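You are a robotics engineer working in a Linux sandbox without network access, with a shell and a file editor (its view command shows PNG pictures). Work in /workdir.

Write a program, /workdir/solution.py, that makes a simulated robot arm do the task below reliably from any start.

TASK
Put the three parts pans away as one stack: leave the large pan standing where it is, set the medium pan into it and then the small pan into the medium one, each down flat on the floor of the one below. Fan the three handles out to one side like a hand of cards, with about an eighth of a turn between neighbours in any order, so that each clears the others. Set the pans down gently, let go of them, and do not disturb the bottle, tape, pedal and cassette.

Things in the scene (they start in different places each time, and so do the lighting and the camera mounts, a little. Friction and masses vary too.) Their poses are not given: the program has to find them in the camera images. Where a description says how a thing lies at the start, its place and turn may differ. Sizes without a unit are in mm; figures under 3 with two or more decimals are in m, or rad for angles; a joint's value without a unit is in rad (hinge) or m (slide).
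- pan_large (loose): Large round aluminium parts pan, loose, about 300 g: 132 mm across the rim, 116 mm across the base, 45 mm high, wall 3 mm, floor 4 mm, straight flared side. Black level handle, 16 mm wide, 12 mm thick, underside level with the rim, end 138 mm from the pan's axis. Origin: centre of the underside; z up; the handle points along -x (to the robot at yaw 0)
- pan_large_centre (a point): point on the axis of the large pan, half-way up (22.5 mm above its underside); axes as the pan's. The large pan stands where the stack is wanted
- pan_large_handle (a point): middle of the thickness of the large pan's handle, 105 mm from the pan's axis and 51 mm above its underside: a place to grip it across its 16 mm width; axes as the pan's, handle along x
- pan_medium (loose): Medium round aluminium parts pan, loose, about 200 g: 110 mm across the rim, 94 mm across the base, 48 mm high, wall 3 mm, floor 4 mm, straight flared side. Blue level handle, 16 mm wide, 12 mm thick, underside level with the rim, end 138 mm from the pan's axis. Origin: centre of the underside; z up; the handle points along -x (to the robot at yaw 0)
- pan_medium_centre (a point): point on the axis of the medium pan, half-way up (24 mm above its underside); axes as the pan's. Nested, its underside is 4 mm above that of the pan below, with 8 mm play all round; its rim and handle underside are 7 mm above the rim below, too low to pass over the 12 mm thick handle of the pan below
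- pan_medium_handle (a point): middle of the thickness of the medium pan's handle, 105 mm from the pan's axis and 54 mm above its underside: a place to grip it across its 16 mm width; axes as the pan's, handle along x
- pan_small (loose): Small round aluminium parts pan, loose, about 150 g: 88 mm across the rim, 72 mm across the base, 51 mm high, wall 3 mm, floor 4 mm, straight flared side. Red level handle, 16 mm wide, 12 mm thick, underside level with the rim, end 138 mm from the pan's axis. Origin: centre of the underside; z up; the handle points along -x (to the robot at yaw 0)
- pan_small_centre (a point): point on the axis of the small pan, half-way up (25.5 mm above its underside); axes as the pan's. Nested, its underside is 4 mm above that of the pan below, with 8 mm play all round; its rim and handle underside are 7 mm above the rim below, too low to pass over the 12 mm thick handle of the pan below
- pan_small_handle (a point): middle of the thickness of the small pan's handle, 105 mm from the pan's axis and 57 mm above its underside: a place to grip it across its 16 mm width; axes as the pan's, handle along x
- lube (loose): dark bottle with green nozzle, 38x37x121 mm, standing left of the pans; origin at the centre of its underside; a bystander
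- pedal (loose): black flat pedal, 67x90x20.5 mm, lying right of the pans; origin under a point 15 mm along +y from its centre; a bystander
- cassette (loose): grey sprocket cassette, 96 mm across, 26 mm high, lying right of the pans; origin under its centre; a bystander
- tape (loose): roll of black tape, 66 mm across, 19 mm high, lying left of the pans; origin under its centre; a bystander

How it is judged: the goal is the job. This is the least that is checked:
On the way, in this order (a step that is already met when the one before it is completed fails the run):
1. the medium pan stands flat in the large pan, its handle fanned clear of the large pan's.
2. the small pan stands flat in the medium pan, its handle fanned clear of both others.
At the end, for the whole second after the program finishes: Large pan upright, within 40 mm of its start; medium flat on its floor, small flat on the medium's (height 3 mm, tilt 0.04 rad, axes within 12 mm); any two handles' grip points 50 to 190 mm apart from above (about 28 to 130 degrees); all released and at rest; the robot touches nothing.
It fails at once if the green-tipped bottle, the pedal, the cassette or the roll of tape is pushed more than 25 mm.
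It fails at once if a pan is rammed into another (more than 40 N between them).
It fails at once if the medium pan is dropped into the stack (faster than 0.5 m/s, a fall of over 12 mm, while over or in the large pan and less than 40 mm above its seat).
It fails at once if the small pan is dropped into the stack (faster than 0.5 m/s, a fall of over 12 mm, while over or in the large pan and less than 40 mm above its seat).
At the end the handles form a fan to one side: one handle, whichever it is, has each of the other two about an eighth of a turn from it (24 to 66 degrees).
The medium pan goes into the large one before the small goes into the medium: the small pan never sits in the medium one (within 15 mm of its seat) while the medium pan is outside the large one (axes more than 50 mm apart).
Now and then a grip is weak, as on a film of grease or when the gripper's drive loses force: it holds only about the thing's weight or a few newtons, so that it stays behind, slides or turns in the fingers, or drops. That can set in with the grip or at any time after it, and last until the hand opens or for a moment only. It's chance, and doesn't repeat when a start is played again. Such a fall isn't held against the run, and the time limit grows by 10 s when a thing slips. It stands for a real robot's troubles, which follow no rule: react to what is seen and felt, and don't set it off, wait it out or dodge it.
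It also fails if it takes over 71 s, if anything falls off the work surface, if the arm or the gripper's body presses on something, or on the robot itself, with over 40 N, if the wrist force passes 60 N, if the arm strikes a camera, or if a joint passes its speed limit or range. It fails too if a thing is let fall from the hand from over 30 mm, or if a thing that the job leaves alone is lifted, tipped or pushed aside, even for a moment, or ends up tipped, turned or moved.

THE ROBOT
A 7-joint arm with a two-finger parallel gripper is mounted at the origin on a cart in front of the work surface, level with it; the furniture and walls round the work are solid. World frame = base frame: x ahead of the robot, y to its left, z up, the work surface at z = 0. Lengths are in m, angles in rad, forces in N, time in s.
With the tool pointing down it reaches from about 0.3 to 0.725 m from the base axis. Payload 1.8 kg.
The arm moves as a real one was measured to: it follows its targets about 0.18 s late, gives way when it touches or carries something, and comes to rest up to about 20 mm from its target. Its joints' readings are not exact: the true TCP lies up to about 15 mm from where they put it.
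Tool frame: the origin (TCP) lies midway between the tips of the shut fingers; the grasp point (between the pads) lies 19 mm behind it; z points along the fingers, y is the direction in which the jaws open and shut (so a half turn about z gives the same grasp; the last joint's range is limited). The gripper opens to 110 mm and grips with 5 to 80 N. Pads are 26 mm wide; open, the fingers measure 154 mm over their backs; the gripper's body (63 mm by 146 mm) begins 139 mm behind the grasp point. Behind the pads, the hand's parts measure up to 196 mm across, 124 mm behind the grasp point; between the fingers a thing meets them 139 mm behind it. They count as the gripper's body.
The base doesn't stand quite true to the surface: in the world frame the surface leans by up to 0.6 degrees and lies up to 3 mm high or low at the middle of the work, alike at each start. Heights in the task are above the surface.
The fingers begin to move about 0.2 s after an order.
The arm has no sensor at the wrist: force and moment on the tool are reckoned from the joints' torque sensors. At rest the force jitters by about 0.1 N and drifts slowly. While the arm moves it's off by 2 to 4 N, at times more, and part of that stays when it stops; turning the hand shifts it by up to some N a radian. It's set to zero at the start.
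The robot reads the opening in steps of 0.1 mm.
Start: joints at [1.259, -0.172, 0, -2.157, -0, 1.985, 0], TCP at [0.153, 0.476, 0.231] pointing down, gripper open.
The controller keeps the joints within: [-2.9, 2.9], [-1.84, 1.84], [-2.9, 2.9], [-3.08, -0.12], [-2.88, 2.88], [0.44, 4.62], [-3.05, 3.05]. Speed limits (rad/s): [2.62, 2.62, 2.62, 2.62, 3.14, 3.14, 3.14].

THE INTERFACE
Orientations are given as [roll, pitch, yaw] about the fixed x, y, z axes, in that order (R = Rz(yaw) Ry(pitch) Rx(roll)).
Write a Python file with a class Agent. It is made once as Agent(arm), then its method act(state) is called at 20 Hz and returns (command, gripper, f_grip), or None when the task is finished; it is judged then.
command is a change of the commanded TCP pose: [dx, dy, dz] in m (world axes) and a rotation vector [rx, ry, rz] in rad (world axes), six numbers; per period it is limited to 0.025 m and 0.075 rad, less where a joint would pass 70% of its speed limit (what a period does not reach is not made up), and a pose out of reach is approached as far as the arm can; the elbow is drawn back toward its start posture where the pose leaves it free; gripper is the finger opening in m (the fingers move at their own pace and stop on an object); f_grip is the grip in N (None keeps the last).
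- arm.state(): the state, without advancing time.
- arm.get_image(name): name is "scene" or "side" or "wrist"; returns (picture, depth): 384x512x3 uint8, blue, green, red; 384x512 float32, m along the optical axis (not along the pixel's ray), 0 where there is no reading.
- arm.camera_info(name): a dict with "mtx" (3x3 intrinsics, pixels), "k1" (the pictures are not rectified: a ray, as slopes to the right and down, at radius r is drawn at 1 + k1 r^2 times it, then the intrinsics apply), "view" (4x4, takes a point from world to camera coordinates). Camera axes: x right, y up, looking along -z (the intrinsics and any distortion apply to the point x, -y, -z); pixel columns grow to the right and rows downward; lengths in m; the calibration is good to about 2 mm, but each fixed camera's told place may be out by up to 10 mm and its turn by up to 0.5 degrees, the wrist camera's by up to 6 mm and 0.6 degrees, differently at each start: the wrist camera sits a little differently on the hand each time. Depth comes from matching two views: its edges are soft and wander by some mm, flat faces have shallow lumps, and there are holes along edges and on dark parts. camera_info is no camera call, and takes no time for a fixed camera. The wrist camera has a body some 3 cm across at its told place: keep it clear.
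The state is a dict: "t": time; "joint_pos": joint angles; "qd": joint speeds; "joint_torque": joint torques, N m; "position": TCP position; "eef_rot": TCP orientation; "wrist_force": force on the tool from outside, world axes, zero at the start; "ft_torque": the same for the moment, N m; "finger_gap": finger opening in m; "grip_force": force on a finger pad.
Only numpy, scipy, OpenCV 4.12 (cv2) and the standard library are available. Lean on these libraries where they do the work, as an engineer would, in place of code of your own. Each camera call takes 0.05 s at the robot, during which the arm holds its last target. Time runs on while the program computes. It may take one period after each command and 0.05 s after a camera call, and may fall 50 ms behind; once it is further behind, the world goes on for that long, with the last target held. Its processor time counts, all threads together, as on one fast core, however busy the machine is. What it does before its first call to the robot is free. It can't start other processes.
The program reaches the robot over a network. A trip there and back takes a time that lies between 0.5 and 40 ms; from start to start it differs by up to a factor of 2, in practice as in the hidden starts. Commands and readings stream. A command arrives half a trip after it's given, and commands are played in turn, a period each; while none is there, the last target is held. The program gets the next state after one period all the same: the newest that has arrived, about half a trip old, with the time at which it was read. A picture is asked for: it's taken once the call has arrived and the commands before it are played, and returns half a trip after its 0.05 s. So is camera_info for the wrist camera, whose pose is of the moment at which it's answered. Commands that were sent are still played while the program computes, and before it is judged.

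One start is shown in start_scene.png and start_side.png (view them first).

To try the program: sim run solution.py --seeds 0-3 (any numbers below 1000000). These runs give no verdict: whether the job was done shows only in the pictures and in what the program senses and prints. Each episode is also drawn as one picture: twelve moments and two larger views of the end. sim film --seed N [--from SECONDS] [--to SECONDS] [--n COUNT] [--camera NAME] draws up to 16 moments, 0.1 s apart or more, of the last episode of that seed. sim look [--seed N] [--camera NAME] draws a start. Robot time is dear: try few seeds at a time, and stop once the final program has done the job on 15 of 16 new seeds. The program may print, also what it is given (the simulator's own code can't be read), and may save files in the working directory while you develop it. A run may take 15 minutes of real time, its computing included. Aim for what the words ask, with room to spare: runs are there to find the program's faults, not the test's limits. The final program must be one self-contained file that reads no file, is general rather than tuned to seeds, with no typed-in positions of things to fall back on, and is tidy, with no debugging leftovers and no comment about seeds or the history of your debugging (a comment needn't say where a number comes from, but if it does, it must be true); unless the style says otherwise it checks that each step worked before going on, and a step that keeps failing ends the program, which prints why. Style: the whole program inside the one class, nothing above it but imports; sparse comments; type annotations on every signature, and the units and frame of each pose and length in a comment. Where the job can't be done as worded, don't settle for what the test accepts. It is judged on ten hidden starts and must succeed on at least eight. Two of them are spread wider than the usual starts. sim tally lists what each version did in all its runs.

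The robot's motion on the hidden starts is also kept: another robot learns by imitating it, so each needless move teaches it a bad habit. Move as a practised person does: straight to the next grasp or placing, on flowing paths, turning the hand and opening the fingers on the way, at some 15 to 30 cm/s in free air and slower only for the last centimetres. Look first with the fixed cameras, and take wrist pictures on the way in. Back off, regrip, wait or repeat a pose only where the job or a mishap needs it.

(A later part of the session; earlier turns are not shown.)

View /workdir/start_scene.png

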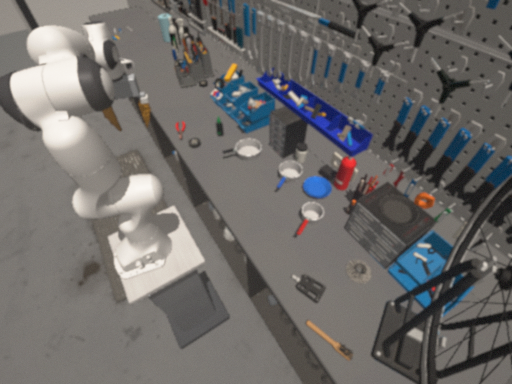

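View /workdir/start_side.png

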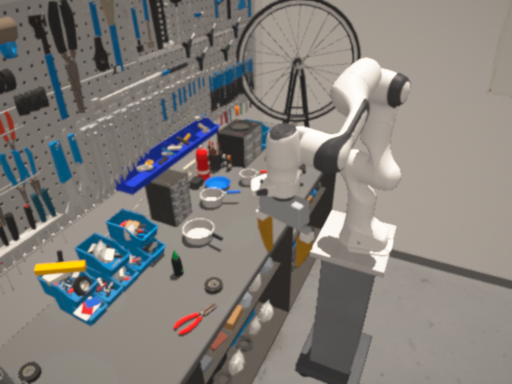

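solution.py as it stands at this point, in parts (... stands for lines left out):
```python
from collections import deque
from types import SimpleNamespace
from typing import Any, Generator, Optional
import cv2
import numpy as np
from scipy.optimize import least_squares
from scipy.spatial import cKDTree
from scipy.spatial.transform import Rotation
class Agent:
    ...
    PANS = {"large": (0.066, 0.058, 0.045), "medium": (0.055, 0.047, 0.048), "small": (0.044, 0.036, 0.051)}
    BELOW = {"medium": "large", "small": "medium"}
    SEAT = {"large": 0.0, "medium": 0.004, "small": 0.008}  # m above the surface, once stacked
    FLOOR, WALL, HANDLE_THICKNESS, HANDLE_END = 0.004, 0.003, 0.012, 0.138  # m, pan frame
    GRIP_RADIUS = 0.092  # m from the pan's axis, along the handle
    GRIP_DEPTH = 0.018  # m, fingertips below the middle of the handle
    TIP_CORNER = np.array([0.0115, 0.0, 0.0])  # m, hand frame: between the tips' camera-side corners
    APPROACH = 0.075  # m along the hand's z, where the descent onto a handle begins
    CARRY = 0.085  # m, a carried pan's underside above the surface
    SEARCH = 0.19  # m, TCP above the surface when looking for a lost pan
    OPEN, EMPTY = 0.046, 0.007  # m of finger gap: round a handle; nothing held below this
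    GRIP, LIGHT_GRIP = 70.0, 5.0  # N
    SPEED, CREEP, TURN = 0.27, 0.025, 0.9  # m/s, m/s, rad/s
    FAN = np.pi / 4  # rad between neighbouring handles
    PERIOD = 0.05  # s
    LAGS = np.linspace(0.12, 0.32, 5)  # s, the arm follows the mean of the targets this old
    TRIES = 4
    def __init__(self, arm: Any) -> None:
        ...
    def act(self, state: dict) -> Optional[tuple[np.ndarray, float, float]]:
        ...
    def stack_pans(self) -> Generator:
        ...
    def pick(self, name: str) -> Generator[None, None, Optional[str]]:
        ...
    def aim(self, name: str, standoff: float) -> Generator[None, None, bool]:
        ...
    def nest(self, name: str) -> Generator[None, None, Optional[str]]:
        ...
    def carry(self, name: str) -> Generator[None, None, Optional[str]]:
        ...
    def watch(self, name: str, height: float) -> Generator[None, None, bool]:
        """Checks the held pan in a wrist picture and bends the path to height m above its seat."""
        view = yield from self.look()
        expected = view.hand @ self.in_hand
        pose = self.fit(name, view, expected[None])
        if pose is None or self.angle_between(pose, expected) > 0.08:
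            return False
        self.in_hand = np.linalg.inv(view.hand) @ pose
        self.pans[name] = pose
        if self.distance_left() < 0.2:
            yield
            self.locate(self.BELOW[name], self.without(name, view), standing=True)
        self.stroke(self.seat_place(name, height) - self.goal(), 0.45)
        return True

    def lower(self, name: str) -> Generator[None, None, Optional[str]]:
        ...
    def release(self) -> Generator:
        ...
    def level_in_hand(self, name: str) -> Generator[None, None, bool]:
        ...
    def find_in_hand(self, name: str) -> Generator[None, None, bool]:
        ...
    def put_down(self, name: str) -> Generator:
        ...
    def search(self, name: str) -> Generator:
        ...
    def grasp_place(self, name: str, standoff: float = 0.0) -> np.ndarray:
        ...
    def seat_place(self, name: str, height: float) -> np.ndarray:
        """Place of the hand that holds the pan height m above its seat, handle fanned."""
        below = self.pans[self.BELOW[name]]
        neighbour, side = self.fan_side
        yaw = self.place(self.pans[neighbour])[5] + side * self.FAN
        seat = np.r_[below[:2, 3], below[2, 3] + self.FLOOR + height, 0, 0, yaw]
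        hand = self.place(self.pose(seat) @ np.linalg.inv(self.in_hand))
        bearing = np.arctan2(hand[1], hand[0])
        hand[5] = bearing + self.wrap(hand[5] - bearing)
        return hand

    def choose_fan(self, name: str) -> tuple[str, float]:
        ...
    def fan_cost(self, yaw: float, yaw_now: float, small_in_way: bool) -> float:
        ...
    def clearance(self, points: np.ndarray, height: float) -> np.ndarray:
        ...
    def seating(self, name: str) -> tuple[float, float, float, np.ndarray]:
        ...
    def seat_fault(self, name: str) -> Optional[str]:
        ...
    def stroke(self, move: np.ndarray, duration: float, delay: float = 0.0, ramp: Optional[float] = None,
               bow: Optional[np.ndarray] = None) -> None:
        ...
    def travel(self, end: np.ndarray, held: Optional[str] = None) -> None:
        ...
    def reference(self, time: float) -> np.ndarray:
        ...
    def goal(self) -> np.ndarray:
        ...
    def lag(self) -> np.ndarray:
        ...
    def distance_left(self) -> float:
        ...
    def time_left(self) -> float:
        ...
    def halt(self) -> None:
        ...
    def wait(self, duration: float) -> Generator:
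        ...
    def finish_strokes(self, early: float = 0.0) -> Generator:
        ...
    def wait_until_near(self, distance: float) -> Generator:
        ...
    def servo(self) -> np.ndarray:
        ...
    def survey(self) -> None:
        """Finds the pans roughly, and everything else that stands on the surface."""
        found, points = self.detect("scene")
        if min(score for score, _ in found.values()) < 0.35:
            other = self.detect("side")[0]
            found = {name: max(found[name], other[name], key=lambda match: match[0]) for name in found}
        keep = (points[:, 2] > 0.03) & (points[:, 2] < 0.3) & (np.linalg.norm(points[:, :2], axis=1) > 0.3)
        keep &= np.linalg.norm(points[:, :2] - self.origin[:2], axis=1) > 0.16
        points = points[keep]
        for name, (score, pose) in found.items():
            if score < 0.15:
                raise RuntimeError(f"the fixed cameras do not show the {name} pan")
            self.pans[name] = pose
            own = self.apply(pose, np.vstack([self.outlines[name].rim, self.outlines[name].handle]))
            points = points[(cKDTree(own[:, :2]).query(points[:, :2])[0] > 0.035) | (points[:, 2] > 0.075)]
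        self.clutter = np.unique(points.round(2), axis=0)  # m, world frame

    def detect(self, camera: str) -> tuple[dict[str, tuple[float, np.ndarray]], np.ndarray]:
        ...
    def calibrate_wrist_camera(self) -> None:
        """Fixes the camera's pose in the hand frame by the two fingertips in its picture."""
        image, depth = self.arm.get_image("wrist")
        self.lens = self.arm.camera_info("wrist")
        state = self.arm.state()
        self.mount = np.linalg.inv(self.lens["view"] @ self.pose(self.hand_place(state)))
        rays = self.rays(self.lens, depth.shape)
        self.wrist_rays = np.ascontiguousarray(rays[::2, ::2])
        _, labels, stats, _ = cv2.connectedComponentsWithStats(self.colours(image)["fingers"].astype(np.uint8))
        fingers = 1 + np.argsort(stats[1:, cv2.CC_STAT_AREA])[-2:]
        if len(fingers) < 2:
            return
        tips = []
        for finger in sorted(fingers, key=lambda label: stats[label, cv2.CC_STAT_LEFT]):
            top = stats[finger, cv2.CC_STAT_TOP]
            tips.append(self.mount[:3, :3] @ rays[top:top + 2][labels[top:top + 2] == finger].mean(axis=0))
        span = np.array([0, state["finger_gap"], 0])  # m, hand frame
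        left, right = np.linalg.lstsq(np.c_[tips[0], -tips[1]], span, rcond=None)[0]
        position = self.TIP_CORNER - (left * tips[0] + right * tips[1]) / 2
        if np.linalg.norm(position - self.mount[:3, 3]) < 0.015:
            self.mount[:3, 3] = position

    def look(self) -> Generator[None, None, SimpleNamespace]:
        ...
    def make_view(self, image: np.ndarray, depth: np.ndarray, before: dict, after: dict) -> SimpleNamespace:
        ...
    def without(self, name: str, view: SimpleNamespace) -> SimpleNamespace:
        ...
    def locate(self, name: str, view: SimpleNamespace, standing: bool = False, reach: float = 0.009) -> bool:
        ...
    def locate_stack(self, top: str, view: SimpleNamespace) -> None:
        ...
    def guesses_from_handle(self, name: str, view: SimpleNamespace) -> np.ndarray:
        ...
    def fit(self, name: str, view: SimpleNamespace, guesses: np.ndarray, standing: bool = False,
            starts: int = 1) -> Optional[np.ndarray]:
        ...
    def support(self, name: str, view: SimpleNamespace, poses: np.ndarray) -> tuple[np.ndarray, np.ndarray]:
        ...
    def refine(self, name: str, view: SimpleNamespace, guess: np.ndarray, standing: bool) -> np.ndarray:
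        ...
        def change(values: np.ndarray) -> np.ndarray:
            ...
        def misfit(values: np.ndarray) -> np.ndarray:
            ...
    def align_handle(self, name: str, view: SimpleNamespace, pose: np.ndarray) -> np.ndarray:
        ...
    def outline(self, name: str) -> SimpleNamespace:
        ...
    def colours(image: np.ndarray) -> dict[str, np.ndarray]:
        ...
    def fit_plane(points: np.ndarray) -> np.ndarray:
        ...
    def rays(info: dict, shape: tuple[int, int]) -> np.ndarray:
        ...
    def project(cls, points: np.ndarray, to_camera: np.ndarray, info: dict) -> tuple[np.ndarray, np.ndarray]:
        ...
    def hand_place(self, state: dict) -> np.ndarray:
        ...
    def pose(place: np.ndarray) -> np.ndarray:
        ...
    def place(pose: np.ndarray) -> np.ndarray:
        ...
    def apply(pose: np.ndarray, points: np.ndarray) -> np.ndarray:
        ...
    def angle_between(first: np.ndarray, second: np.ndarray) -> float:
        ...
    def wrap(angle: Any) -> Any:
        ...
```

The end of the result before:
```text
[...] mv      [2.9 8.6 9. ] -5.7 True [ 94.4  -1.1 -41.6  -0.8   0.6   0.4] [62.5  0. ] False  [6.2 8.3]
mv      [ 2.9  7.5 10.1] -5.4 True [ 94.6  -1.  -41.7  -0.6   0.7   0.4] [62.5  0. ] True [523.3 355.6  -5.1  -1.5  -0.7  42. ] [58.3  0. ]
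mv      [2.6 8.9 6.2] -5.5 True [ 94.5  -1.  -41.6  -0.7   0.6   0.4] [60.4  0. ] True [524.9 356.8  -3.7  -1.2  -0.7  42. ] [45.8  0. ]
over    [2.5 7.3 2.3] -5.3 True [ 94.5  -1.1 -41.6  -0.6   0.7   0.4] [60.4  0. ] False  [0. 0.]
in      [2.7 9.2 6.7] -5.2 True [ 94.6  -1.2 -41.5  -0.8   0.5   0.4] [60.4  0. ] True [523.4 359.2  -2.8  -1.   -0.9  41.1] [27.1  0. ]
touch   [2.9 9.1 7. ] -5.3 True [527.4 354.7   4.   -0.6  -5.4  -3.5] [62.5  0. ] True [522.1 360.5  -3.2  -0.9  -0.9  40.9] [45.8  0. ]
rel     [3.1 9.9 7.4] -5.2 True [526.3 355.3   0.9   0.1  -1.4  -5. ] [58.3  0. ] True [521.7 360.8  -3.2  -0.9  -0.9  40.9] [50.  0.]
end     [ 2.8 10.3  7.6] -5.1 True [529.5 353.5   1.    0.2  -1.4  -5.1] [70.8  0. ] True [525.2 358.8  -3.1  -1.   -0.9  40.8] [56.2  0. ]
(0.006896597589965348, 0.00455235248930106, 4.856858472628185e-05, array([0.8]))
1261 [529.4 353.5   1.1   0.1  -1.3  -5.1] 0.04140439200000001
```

```bash
cd /workdir; python3 - <<'E'
s=open('solution.py').read()
def rep(a,b):
    global s
    assert s.count(a)==1,a
    s=s.replace(a,b)
rep('''        for finger in sorted(fingers, key=lambda label: stats[label, cv2.CC_STAT_LEFT]):
            top = stats[finger, cv2.CC_STAT_TOP]
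            tips.append(self.mount[:3, :3] @ rays[top:top + 2][labels[top:top + 2] == finger].mean(axis=0))
''','''        for finger, inner in zip(sorted(fingers, key=lambda label: stats[label, cv2.CC_STAT_LEFT]), (np.max, np.min)):
            top = stats[finger, cv2.CC_STAT_TOP]
            column = inner(np.nonzero(labels[top:top + 6] == finger)[1])
            tips.append(self.mount[:3, :3] @ rays[top, column])
''')
rep('''        seat = np.r_[below[:2, 3], below[2, 3] + self.FLOOR + height, 0, 0, yaw]
        hand = self.place(self.pose(seat) @ np.linalg.inv(self.in_hand))
''','''        seat = below @ self.pose(np.array([0, 0, self.FLOOR + height, 0, 0, yaw - self.place(below)[5]]))
        hand = self.place(seat @ np.linalg.inv(self.in_hand))
''')
rep("expected) > 0.08","expected) > 0.12")
rep('''        keep = (points[:, 2] > 0.03) & (points[:, 2] < 0.3) & (np.linalg.norm(points[:, :2], axis=1) > 0.3)
''','''        out = np.linalg.norm(points[:, :2], axis=1)
        keep = (points[:, 2] > 0.03) & (points[:, 2] < 0.3) & (out > 0.3) & (out < 0.9)
''')
open('solution.py','w').write(s)
E
python3 off.py | head -6
cat > dbg.py <<'E'
import sys,pickle,numpy as np,os
sys.path.insert(0,'/workdir')
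import solution
np.set_printoptions(precision=1,suppress=True,linewidth=200)
S=np.array([1e3]*3+[57.3]*3)
class Agent(solution.Agent):
    VERB=True
    def __init__(s,arm):
        super().__init__(arm); s.log=[]; s.pics=[]
    def act(s,st):
        r=super().act(st)
        s.log.append((st,s.reference(s.clock),s.targets[-1][1],s.hand_place(st),s.opening,s.force))
        if r is None:
            print('id',s.tag); pickle.dump((s.log,s.pics,s.mount,s.lens,s.clutter),open(f'/workdir/data/r_{s.tag}.pkl','wb'))
        return r
    def survey(s):
        super().survey(); s.tag='%03d'%(abs(s.pans['large'][1,3])*1e3)+'_%03d'%(abs(s.pans['small'][1,3])*1e3)
        print({n:(s.place(p)*S)[[0,1,5]] for n,p in s.pans.items()})
    def make_view(s,im,d,b,a):
        s.pics.append((im,d,b,a)); return super().make_view(im,d,b,a)
    def fit(s,name,view,g,standing=False,starts=1):
        p=super().fit(name,view,g,standing,starts)
        if s.VERB: print(f"  {s.state['t']:.2f} fit {name}",None if p is None else f"{s.place(p)*S} hand {s.place(np.linalg.inv(view.hand)@p)*S} {np.ravel(s.support(name,view,p[None]))*100}")
        return p
E
sim run dbg.py --seeds 0-2
```

```text
0 t 0.11 0.032 mount corr [ 0.9 -4.7 -1.7] 3822 [array([512., 352.,  42.]), array([ 596., -296.,  -28.]), array([590.,  94., -10.])] ('large', -1.0)
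1 t 0.103 0.032 mount corr [-1.5 -0.7 -2.2] 4139 [array([584., 307.,  10.]), array([ 611., -224.,  -40.]), array([590., -29.,   0.])] ('large', -1.0)
2 t 0.096 0.03 mount corr [ 1.7  0.7 -1.9] 3913 [array([ 545., -305.,  -46.]), array([578., 322.,   8.]), array([614., -38., -46.])] ('large', 1.0)
3 t 0.095 0.03 mount corr [2.7 0.9 0.2] 4232 [array([584.,  19., -10.]), array([563., 421., -20.]), array([ 620., -254.,  -40.])] ('large', 1.0)
4 t 0.103 0.029 mount corr [-5.8  0.9  2.3] 4017 [array([ 482., -254.,   -8.]), array([656.,  28., -20.]), array([542., 259., -34.])] ('large', 1.0)
5 t 0.099 0.03 mount corr [-2.8 -0.6  3.9] 4250 [array([581.,  70., -44.]), array([623., 256., -40.]), array([ 596., -284.,  -22.])] ('large', 1.0)
seed 0: ran (16.27 s, 0.13 s of it while the program computed)
  peaks (forces smoothed over 0.04 s; joint_speed as a share of its limit): {'wrist_N': 4.19, 'joint_speed': 0.38}
  printed:
    {'large': array([ 545., -305.,  -46.]), 'medium': array([578., 322.,   8.]), 'small': array([614., -38., -46.])}
      2.03 fit medium [592.8 315.3   1.9  -0.1  -1.4   9.5] hand [ 141.4  -50.5 -126.8    0.5   -1.    -6.8] [43.8  0. ]
      2.55 fit medium [591.4 314.4   0.7  -0.3  -1.   10.2] hand [  87.    -0.2 -104.     0.3   -0.1    2.6] [79.2  0. ]
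      4.12 fit medium [590.7 317.3  69.    0.7  -0.7  13. ] hand [ 90.2   1.5 -24.6   0.3   0.3   2.4] [64.6  0. ]
      4.68 fit medium [581.1 172.3  83.2  -0.8   0.8   7.3] hand [ 90.2   1.5 -24.6   0.4   0.4   2.1] [62.5  0. ]
      5.15 fit medium [568.6  53.2  86.5  -0.   -0.4   5.6] hand [ 90.3   1.4 -24.6   0.3   0.4   2.3] [64.6  0. ]
      5.62 fit medium [557.9 -71.1  89.9   0.5  -1.    3.4] hand [ 90.3   1.4 -24.6   0.3   0.3   2.3] [64.6  0. ]
      6.08 fit medium [ 549.  -197.    89.6   -0.2   -1.3    1.2] hand [ 90.2   1.5 -24.7   0.3   0.5   2.3] [66.7  0. ]
      6.13 fit large None
      6.30 fit medium [ 552.3 -259.7   88.3   -0.7   -1.3   -0.1] hand [ 90.1   1.4 -24.7   0.3   0.6   2.2] [64.6  0. ]
      6.35 fit large [ 552.9 -313.6    0.2   -0.8   -0.8  -44.3] hand [  90.   -50.9 -113.8   -1.4    1.2  -42. ] [35.4  0. ]
      6.96 fit medium [ 551.9 -307.4   72.1   -0.6    0.8    0.7] hand [ 90.2   1.5 -24.7   0.2   0.4   2.4] [62.5  0. ]
      7.01 fit large None
      7.28 fit medium [ 555.2 -310.8   31.5   -0.9    0.4    1.1] hand [ 90.2   1.5 -24.7   0.2   0.4   2.4] [64.6  0. ]
      7.33 fit large [ 551.8 -311.    -0.4   -1.    -0.7  -43.7] hand [ 86.8   1.9 -56.6  -0.2   0.  -42.5] [18.8  0. ]
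      8.09 fit medium [ 553.5 -314.6    3.9   -1.1    0.4   -0.8] hand [ 85.4   1.1 -29.9  -0.    1.2   0.6] [66.7  0. ]
      8.14 fit large [ 552.1 -311.2   -0.2   -1.    -0.8  -43.8] hand [ 83.9   4.5 -33.9  -0.7   0.6 -42.4] [62.5  0. ]
    8.1 s: medium pan nested, 3.7 mm off centre, tilt 0.006 rad, +0.0 mm from its seat, handle gaps [43.] degrees
      9.76 fit small [627.5 -46.7   1.   -0.1  -1.3 -42.5] hand [  92.8   42.4 -115.7    0.3   -1.    -2.6] [89.6  0. ]
      10.12 fit small [628.6 -46.7   1.3   0.2  -1.4 -43.3] hand [ 108.7    3.  -115.6    0.2   -0.6    1.9] [68.8  0. ]
      11.64 fit small [621.6 -46.   55.6   0.7  -1.6 -42.6] hand [ 83.1  -0.5 -30.5   0.6   0.5   0.8] [79.2  0. ]
      12.31 fit small [ 576.2 -213.7   86.7    0.    -1.6  -69.3] hand [ 83.3  -0.6 -30.5   0.5   0.3   0.8] [81.2  0. ]
      12.36 fit medium None
      12.52 fit small [ 563.2 -271.    81.    -0.1   -1.   -80. ] hand [ 83.   -0.4 -30.6   0.7   0.7   0.8] [81.2  0. ]
      12.57 fit medium None
      13.13 fit small [ 555.5 -312.7   77.9   -0.7   -1.   -89.7] hand [ 83.2  -0.5 -30.5   0.7   0.4   0.8] [81.2  0. ]
      13.18 fit medium None
      13.50 fit small [ 552.7 -311.    32.2   -1.3   -0.8  -89.5] hand [ 83.   -0.5 -30.6   0.7   0.6   0.7] [77.1  0. ]
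      13.55 fit medium [ 558.1 -314.9    6.2   -1.6   -0.9   -0.3] hand [ 86.3   5.8 -56.4  -0.1  -2.9  89.9] [27.1  0. ]
      14.31 fit small [ 553.9 -314.6    9.7    1.1   -1.   -93.8] hand [ 83.4  -2.5 -32.4   2.    0.5  -3.3] [75.  0.]
      14.36 fit medium [ 557.9 -314.3    5.9   -1.5   -0.9   -0.4] hand [ 82.9   1.6 -36.1  -0.1  -1.9  90.1] [68.8  0. ]
      14.36 fit large [ 556.4 -311.     1.7   -0.5   -1.7  -43.9] hand [ 79.5   0.1 -40.3   1.2  -1.4  46.5] [62.5  0. ]
    14.4 s: small pan nested, 3.9 mm off centre, tilt 0.008 rad, -0.1 mm from its seat, handle gaps [50. 44.] degrees
    id 305_038
seed 1: ran (18.82 s, 0.12 s of it while the program computed)
  peaks (forces smoothed over 0.04 s; joint_speed as a share of its limit): {'wrist_N': 3.6, 'joint_speed': 0.28}
  printed:
    {'large': array([512., 352.,  42.]), 'medium': array([ 596., -296.,  -28.]), 'small': array([590.,  94., -10.])}
      3.62 fit medium [ 598.4 -305.     1.9   -1.4   -0.5  -27.5] hand [ 133.2  -48.2 -116.2   -1.3   -0.6   -5.2] [45.8  0. ]
      3.99 fit medium [ 597.2 -304.7    0.7   -1.3   -0.6  -26.8] hand [  85.     4.2 -100.6    0.2   -0.4    1.2] [79.2  0. ]
      5.56 fit medium [ 598.8 -294.9   67.    -1.3   -0.4  -22.8] hand [ 90.3   1.5 -26.2  -0.3   0.5   2. ] [64.6  0. ]
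      5.92 fit medium [ 605.3 -222.8  103.2   -1.    -0.4  -13.3] hand [ 90.3   1.4 -26.1  -0.3   0.4   1.9] [64.6  0. ]
      6.34 fit medium [597.3 -81.1  78.   -0.1   0.4   8.6] hand [ 90.3   1.8 -26.2   0.    0.4   2. ] [66.7  0. ]
      6.91 fit medium [578.8  87.9  90.1  -1.   -0.6  38.2] hand [ 90.4   1.6 -26.1  -0.2   0.4   1.9] [66.7  0. ]
      7.42 fit medium [544.9 233.2  88.1  -1.1  -0.9  64.4] hand [ 90.4   1.7 -26.3  -0.1   0.4   2. ] [66.7  0. ]
      7.47 fit large None
      7.64 fit medium [535.9 295.2  86.5  -0.8  -1.4  74.8] hand [ 90.4   1.7 -26.2  -0.    0.3   1.9] [64.6  0. ]
      7.69 fit large None
      8.31 fit medium [513.2 353.9  73.4   0.7   0.1  87.8] hand [ 90.3   1.8 -26.1   0.1   0.4   1.9] [64.6  0. ]
      8.36 fit large None
      8.62 fit medium [512.3 349.   31.8   0.6   0.2  87.7] hand [ 90.5   1.1 -26.1  -0.3   0.3   1.8] [62.5  0. ]
      8.67 fit large None
      10.08 fit medium [512.2 351.7   1.7  -1.3   1.1  86.9] hand [ 92.6   0.7 -24.4  -1.4   0.8   0.8] [62.5  0. ]
      10.13 fit large [518.5 354.7  -2.1  -1.4  -0.4  40.7] hand [ 96.   -5.4 -28.2  -1.3  -0.7 -45.4] [41.7  0. ]
    10.1 s: medium pan nested, 6.9 mm off centre, tilt 0.007 rad, -0.0 mm from its seat, handle gaps [46.] degrees
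      11.75 fit small [601.1  91.8   1.9  -0.9  -1.3  -8.8] hand [  52.5 -116.2 -110.1   -1.    -1.   -36. ] [77.1  0. ]
      12.61 fit small [600.1  93.4   1.1  -0.7  -0.8  -6.9] hand [  89.7    1.3 -113.2    0.3    0.6    1.8] [89.6  0. ]
      14.12 fit small [602.1  99.   53.6   0.3  -0.1  -5.2] hand [ 90.6   2.7 -28.7   1.1   0.4   1.6] [66.7  0. ]
      14.84 fit small [530.4 249.4  79.4  -0.8   0.2  -5.2] hand [ 90.6   2.4 -28.7   0.9   0.4   1.6] [66.7  0. ]
      14.89 fit medium [514.  352.9   4.2  -1.3   0.4  86.9] hand [  61.8  105.4 -100.9   -1.2   -1.3   93.6] [85.4  0. ]
      15.05 fit small [516.2 293.6  78.   -1.1  -0.4  -4.9] hand [ 90.5   2.4 -28.7   1.    0.5   1.5] [66.7  0. ]
      15.10 fit medium [514.2 352.7   5.   -1.3   0.2  87.2] hand [ 80.7  63.6 -99.4  -0.5  -2.   93.6] [54.2  0. ]
      15.67 fit small [515.2 355.9  76.7  -0.3  -1.2  -4.4] hand [ 90.6   2.4 -28.6   1.    0.4   1.5] [68.8  0. ]
      15.72 fit medium None
      16.03 fit small [515.8 351.1  33.6  -0.7  -0.8  -4.3] hand [ 90.5   2.4 -28.7   1.    0.5   1.5] [68.8  0. ]
      16.08 fit medium [512.8 356.7   5.5  -1.3  -0.   87.4] hand [ 86.3   8.5 -56.6  -0.1  -1.7  93.2] [41.7  0. ]
      16.85 fit small [513.8 355.1   9.5   0.6  -1.   -6.1] hand [ 88.    2.  -32.1   1.9   0.9  -0.5] [70.8  0. ]
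      16.90 fit medium [512.1 357.5   5.6  -1.3  -0.1  87.4] hand [ 86.    4.3 -35.9   0.5  -1.4  93. ] [64.6  0. ]
      16.90 fit large [518.2 360.3   1.8  -0.8  -1.   40.6] hand [ 91.6   7.7 -39.9   1.4  -0.6  46.2] [43.8  0. ]
    16.9 s: small pan nested, 3.0 mm off centre, tilt 0.009 rad, -0.1 mm from its seat, handle gaps [47. 47.] degrees
    id 352_093
seed 2: ran (19.37 s, 0.22 s of it while the program computed)
  peaks (forces smoothed over 0.04 s; joint_speed as a share of its limit): {'wrist_N': 3.19, 'joint_speed': 0.43}
  printed:
    {'large': array([584.,  19., -10.]), 'medium': array([563., 421., -20.]), 'small': array([ 620., -254.,  -40.])}
      2.24 fit medium [582.4 411.6   5.7   0.3  -1.5 -17.6] hand [ 164.4  -30.8 -126.8    0.6   -1.3  -13.5] [29.2  0. ]
      2.76 fit medium [582.2 410.8   3.7  -0.2  -1.8 -17.3] hand [  95.2   -4.3 -105.    -0.3   -0.7    1.8] [72.9  0. ]
      4.33 fit medium [573.4 413.   62.6   0.4   3.2 -14.9] hand [ 82.1   0.3 -34.2   0.3   5.    1.5] [68.8  0. ]
      4.90 fit medium [592.7 302.6  80.7  -1.2   0.3  -3.6] hand [ 82.2   0.1 -34.4   0.1   5.1   1.2] [68.8  0. ]
      5.33 fit medium [584.8 204.5  86.8  -0.7  -0.3  10.2] hand [ 82.    0.2 -34.4   0.1   5.2   1.5] [68.8  0. ]
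      5.79 fit medium [581.9 110.7  86.7   0.6  -0.1  23.3] hand [ 82.    0.2 -34.4   0.1   5.2   1.1] [68.8  0. ]
      5.84 fit large [603.4   8.6   3.8  -1.1  -1.4  -8.6] hand [  55.9 -103.3 -114.2   -4.4    2.8  -30.8] [41.7  0. ]
      6.07 fit medium [582.1  51.3  85.6   0.5  -0.8  30.9] hand [ 82.2   0.2 -34.5   0.1   5.    1.5] [70.8  0. ]
      6.12 fit large [602.5   5.2   1.7  -1.3  -1.2  -9.8] hand [  69.   -50.7 -117.    -5.4    2.9  -39.3] [45.8  0. ]
      6.73 fit medium [599.   14.1  75.7  -1.5   0.1  36.6] hand [ 82.2   0.3 -34.4   0.1   5.1   1.1] [68.8  0. ]
      6.78 fit large None
      7.05 fit medium [605.6   6.5  28.   -1.6   0.7  34.7] hand [ 82.2   0.3 -34.5   0.1   5.    1.2] [72.9  0. ]
      7.10 fit large [600.9   7.9   0.2  -1.3  -1.1  -8.2] hand [ 77.    4.8 -61.8  -3.    3.3 -41.9] [41.7  0. ]
      8.47 fit medium [606.8   7.7   4.1  -1.5   0.3  34.7] hand [ 83.6  -1.9 -31.2  -0.1   5.4  -0.5] [70.8  0. ]
      8.53 fit large [600.9   9.4   0.2  -1.3  -1.1  -8.1] hand [ 79.5   3.  -34.5  -3.7   3.7 -43.5] [58.3  0. ]
    8.5 s: medium pan nested, 6.2 mm off centre, tilt 0.004 rad, -0.3 mm from its seat, handle gaps [43.] degrees
      9.94 fit small [ 633.5 -274.3    5.9   -0.7   -1.4  -39.1] hand [ 113.8 -113.2 -105.    -0.8    0.3  -27.5] [39.6  0. ]
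      10.67 fit small [ 631.3 -275.     2.6   -1.5   -1.   -37.9] hand [  85.9    4.  -115.3   -0.6    0.5    1.6] [95.8  0. ]
      12.18 fit small [ 624.7 -262.7   42.8   -0.4    6.7  -36.4] hand [ 79.9   0.8 -40.2   0.7   7.9   1. ] [75.  0.]
    12.2 s: the small pan slipped
      12.51 fit small [ 623.9 -241.9   90.1    0.1    6.1  -37.1] hand [ 80.2   0.7 -39.8   0.7   7.6   0.9] [77.1  0. ]
      13.53 fit small [ 623.4 -245.    77.4   -0.3    0.8  -37.1] hand [ 79.7   0.6 -40.4   0.6   8.    1. ] [75.  0.]
      14.25 fit small [ 622.4 -202.8   79.5   -0.4    0.   -40.6] hand [ 79.8   0.8 -40.3   0.7   7.9   0.9] [75.  0.]
      14.67 fit small [621.4 -84.5  84.    0.4  -1.5 -46.3] hand [ 79.8   0.7 -40.2   0.6   7.9   0.9] [75.  0.]
      14.72 fit medium [609.8   7.9   5.4  -1.5   0.1  36.3] hand [  -7.8   54.9 -105.4    7.8    1.1   83.7] [45.8  0. ]
      14.89 fit small [608.8 -33.2  85.4   0.5  -1.5 -49.8] hand [ 79.7   0.8 -40.2   0.7   8.1   0.9] [77.1  0. ]
      14.94 fit medium [610.2  10.4   6.5  -1.5  -0.1  35. ] hand [  34.2   29.6 -112.5    8.1    0.5   85.7] [43.8  0. ]
      15.51 fit small [604.9   7.3  83.9  -0.2  -1.9 -53.5] hand [ 80.    0.8 -40.2   0.8   7.8   0.9] [79.2  0. ]
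      15.56 fit medium [612.    9.7   7.2  -1.5  -0.3  34.7] hand [  69.2    9.  -116.     8.2   -0.9   89. ] [31.2  0. ]
      15.88 fit small [609.9   7.3  33.8  -0.8  -1.4 -53.6] hand [ 79.7   0.6 -40.4   0.7   8.    0.8] [77.1  0. ]
      15.93 fit medium [610.9  11.5   7.   -1.4  -0.3  35.1] hand [ 72.5   4.5 -66.2   8.1  -1.7  89.3] [45.8  0. ]
      17.40 fit small [617.4  11.3  10.5   0.8  -0.6 -54.7] hand [ 80.9   2.5 -37.8   1.1   9.2  -0.7] [70.8  0. ]
      17.45 fit medium [610.8  12.6   6.7  -1.2  -0.4  34.7] hand [ 75.4  -2.  -40.7   8.6  -0.6  88.6] [64.6  0. ]
      17.45 fit large [604.5  14.4   2.5  -0.6  -1.1  -9.2] hand [ 69.6  -6.  -44.    6.6   5.5  45.1] [58.3  0. ]
    17.4 s: small pan nested, 6.8 mm off centre, tilt 0.013 rad, -0.4 mm from its seat, handle gaps [46. 44.] degrees
    id 019_254
seed 0 drawn, picture: /workdir/pics/film_11_0.png
seed 1 drawn, picture: /workdir/pics/film_11_1.png
seed 2 drawn, picture: /workdir/pics/film_11_2.png
3 run
```

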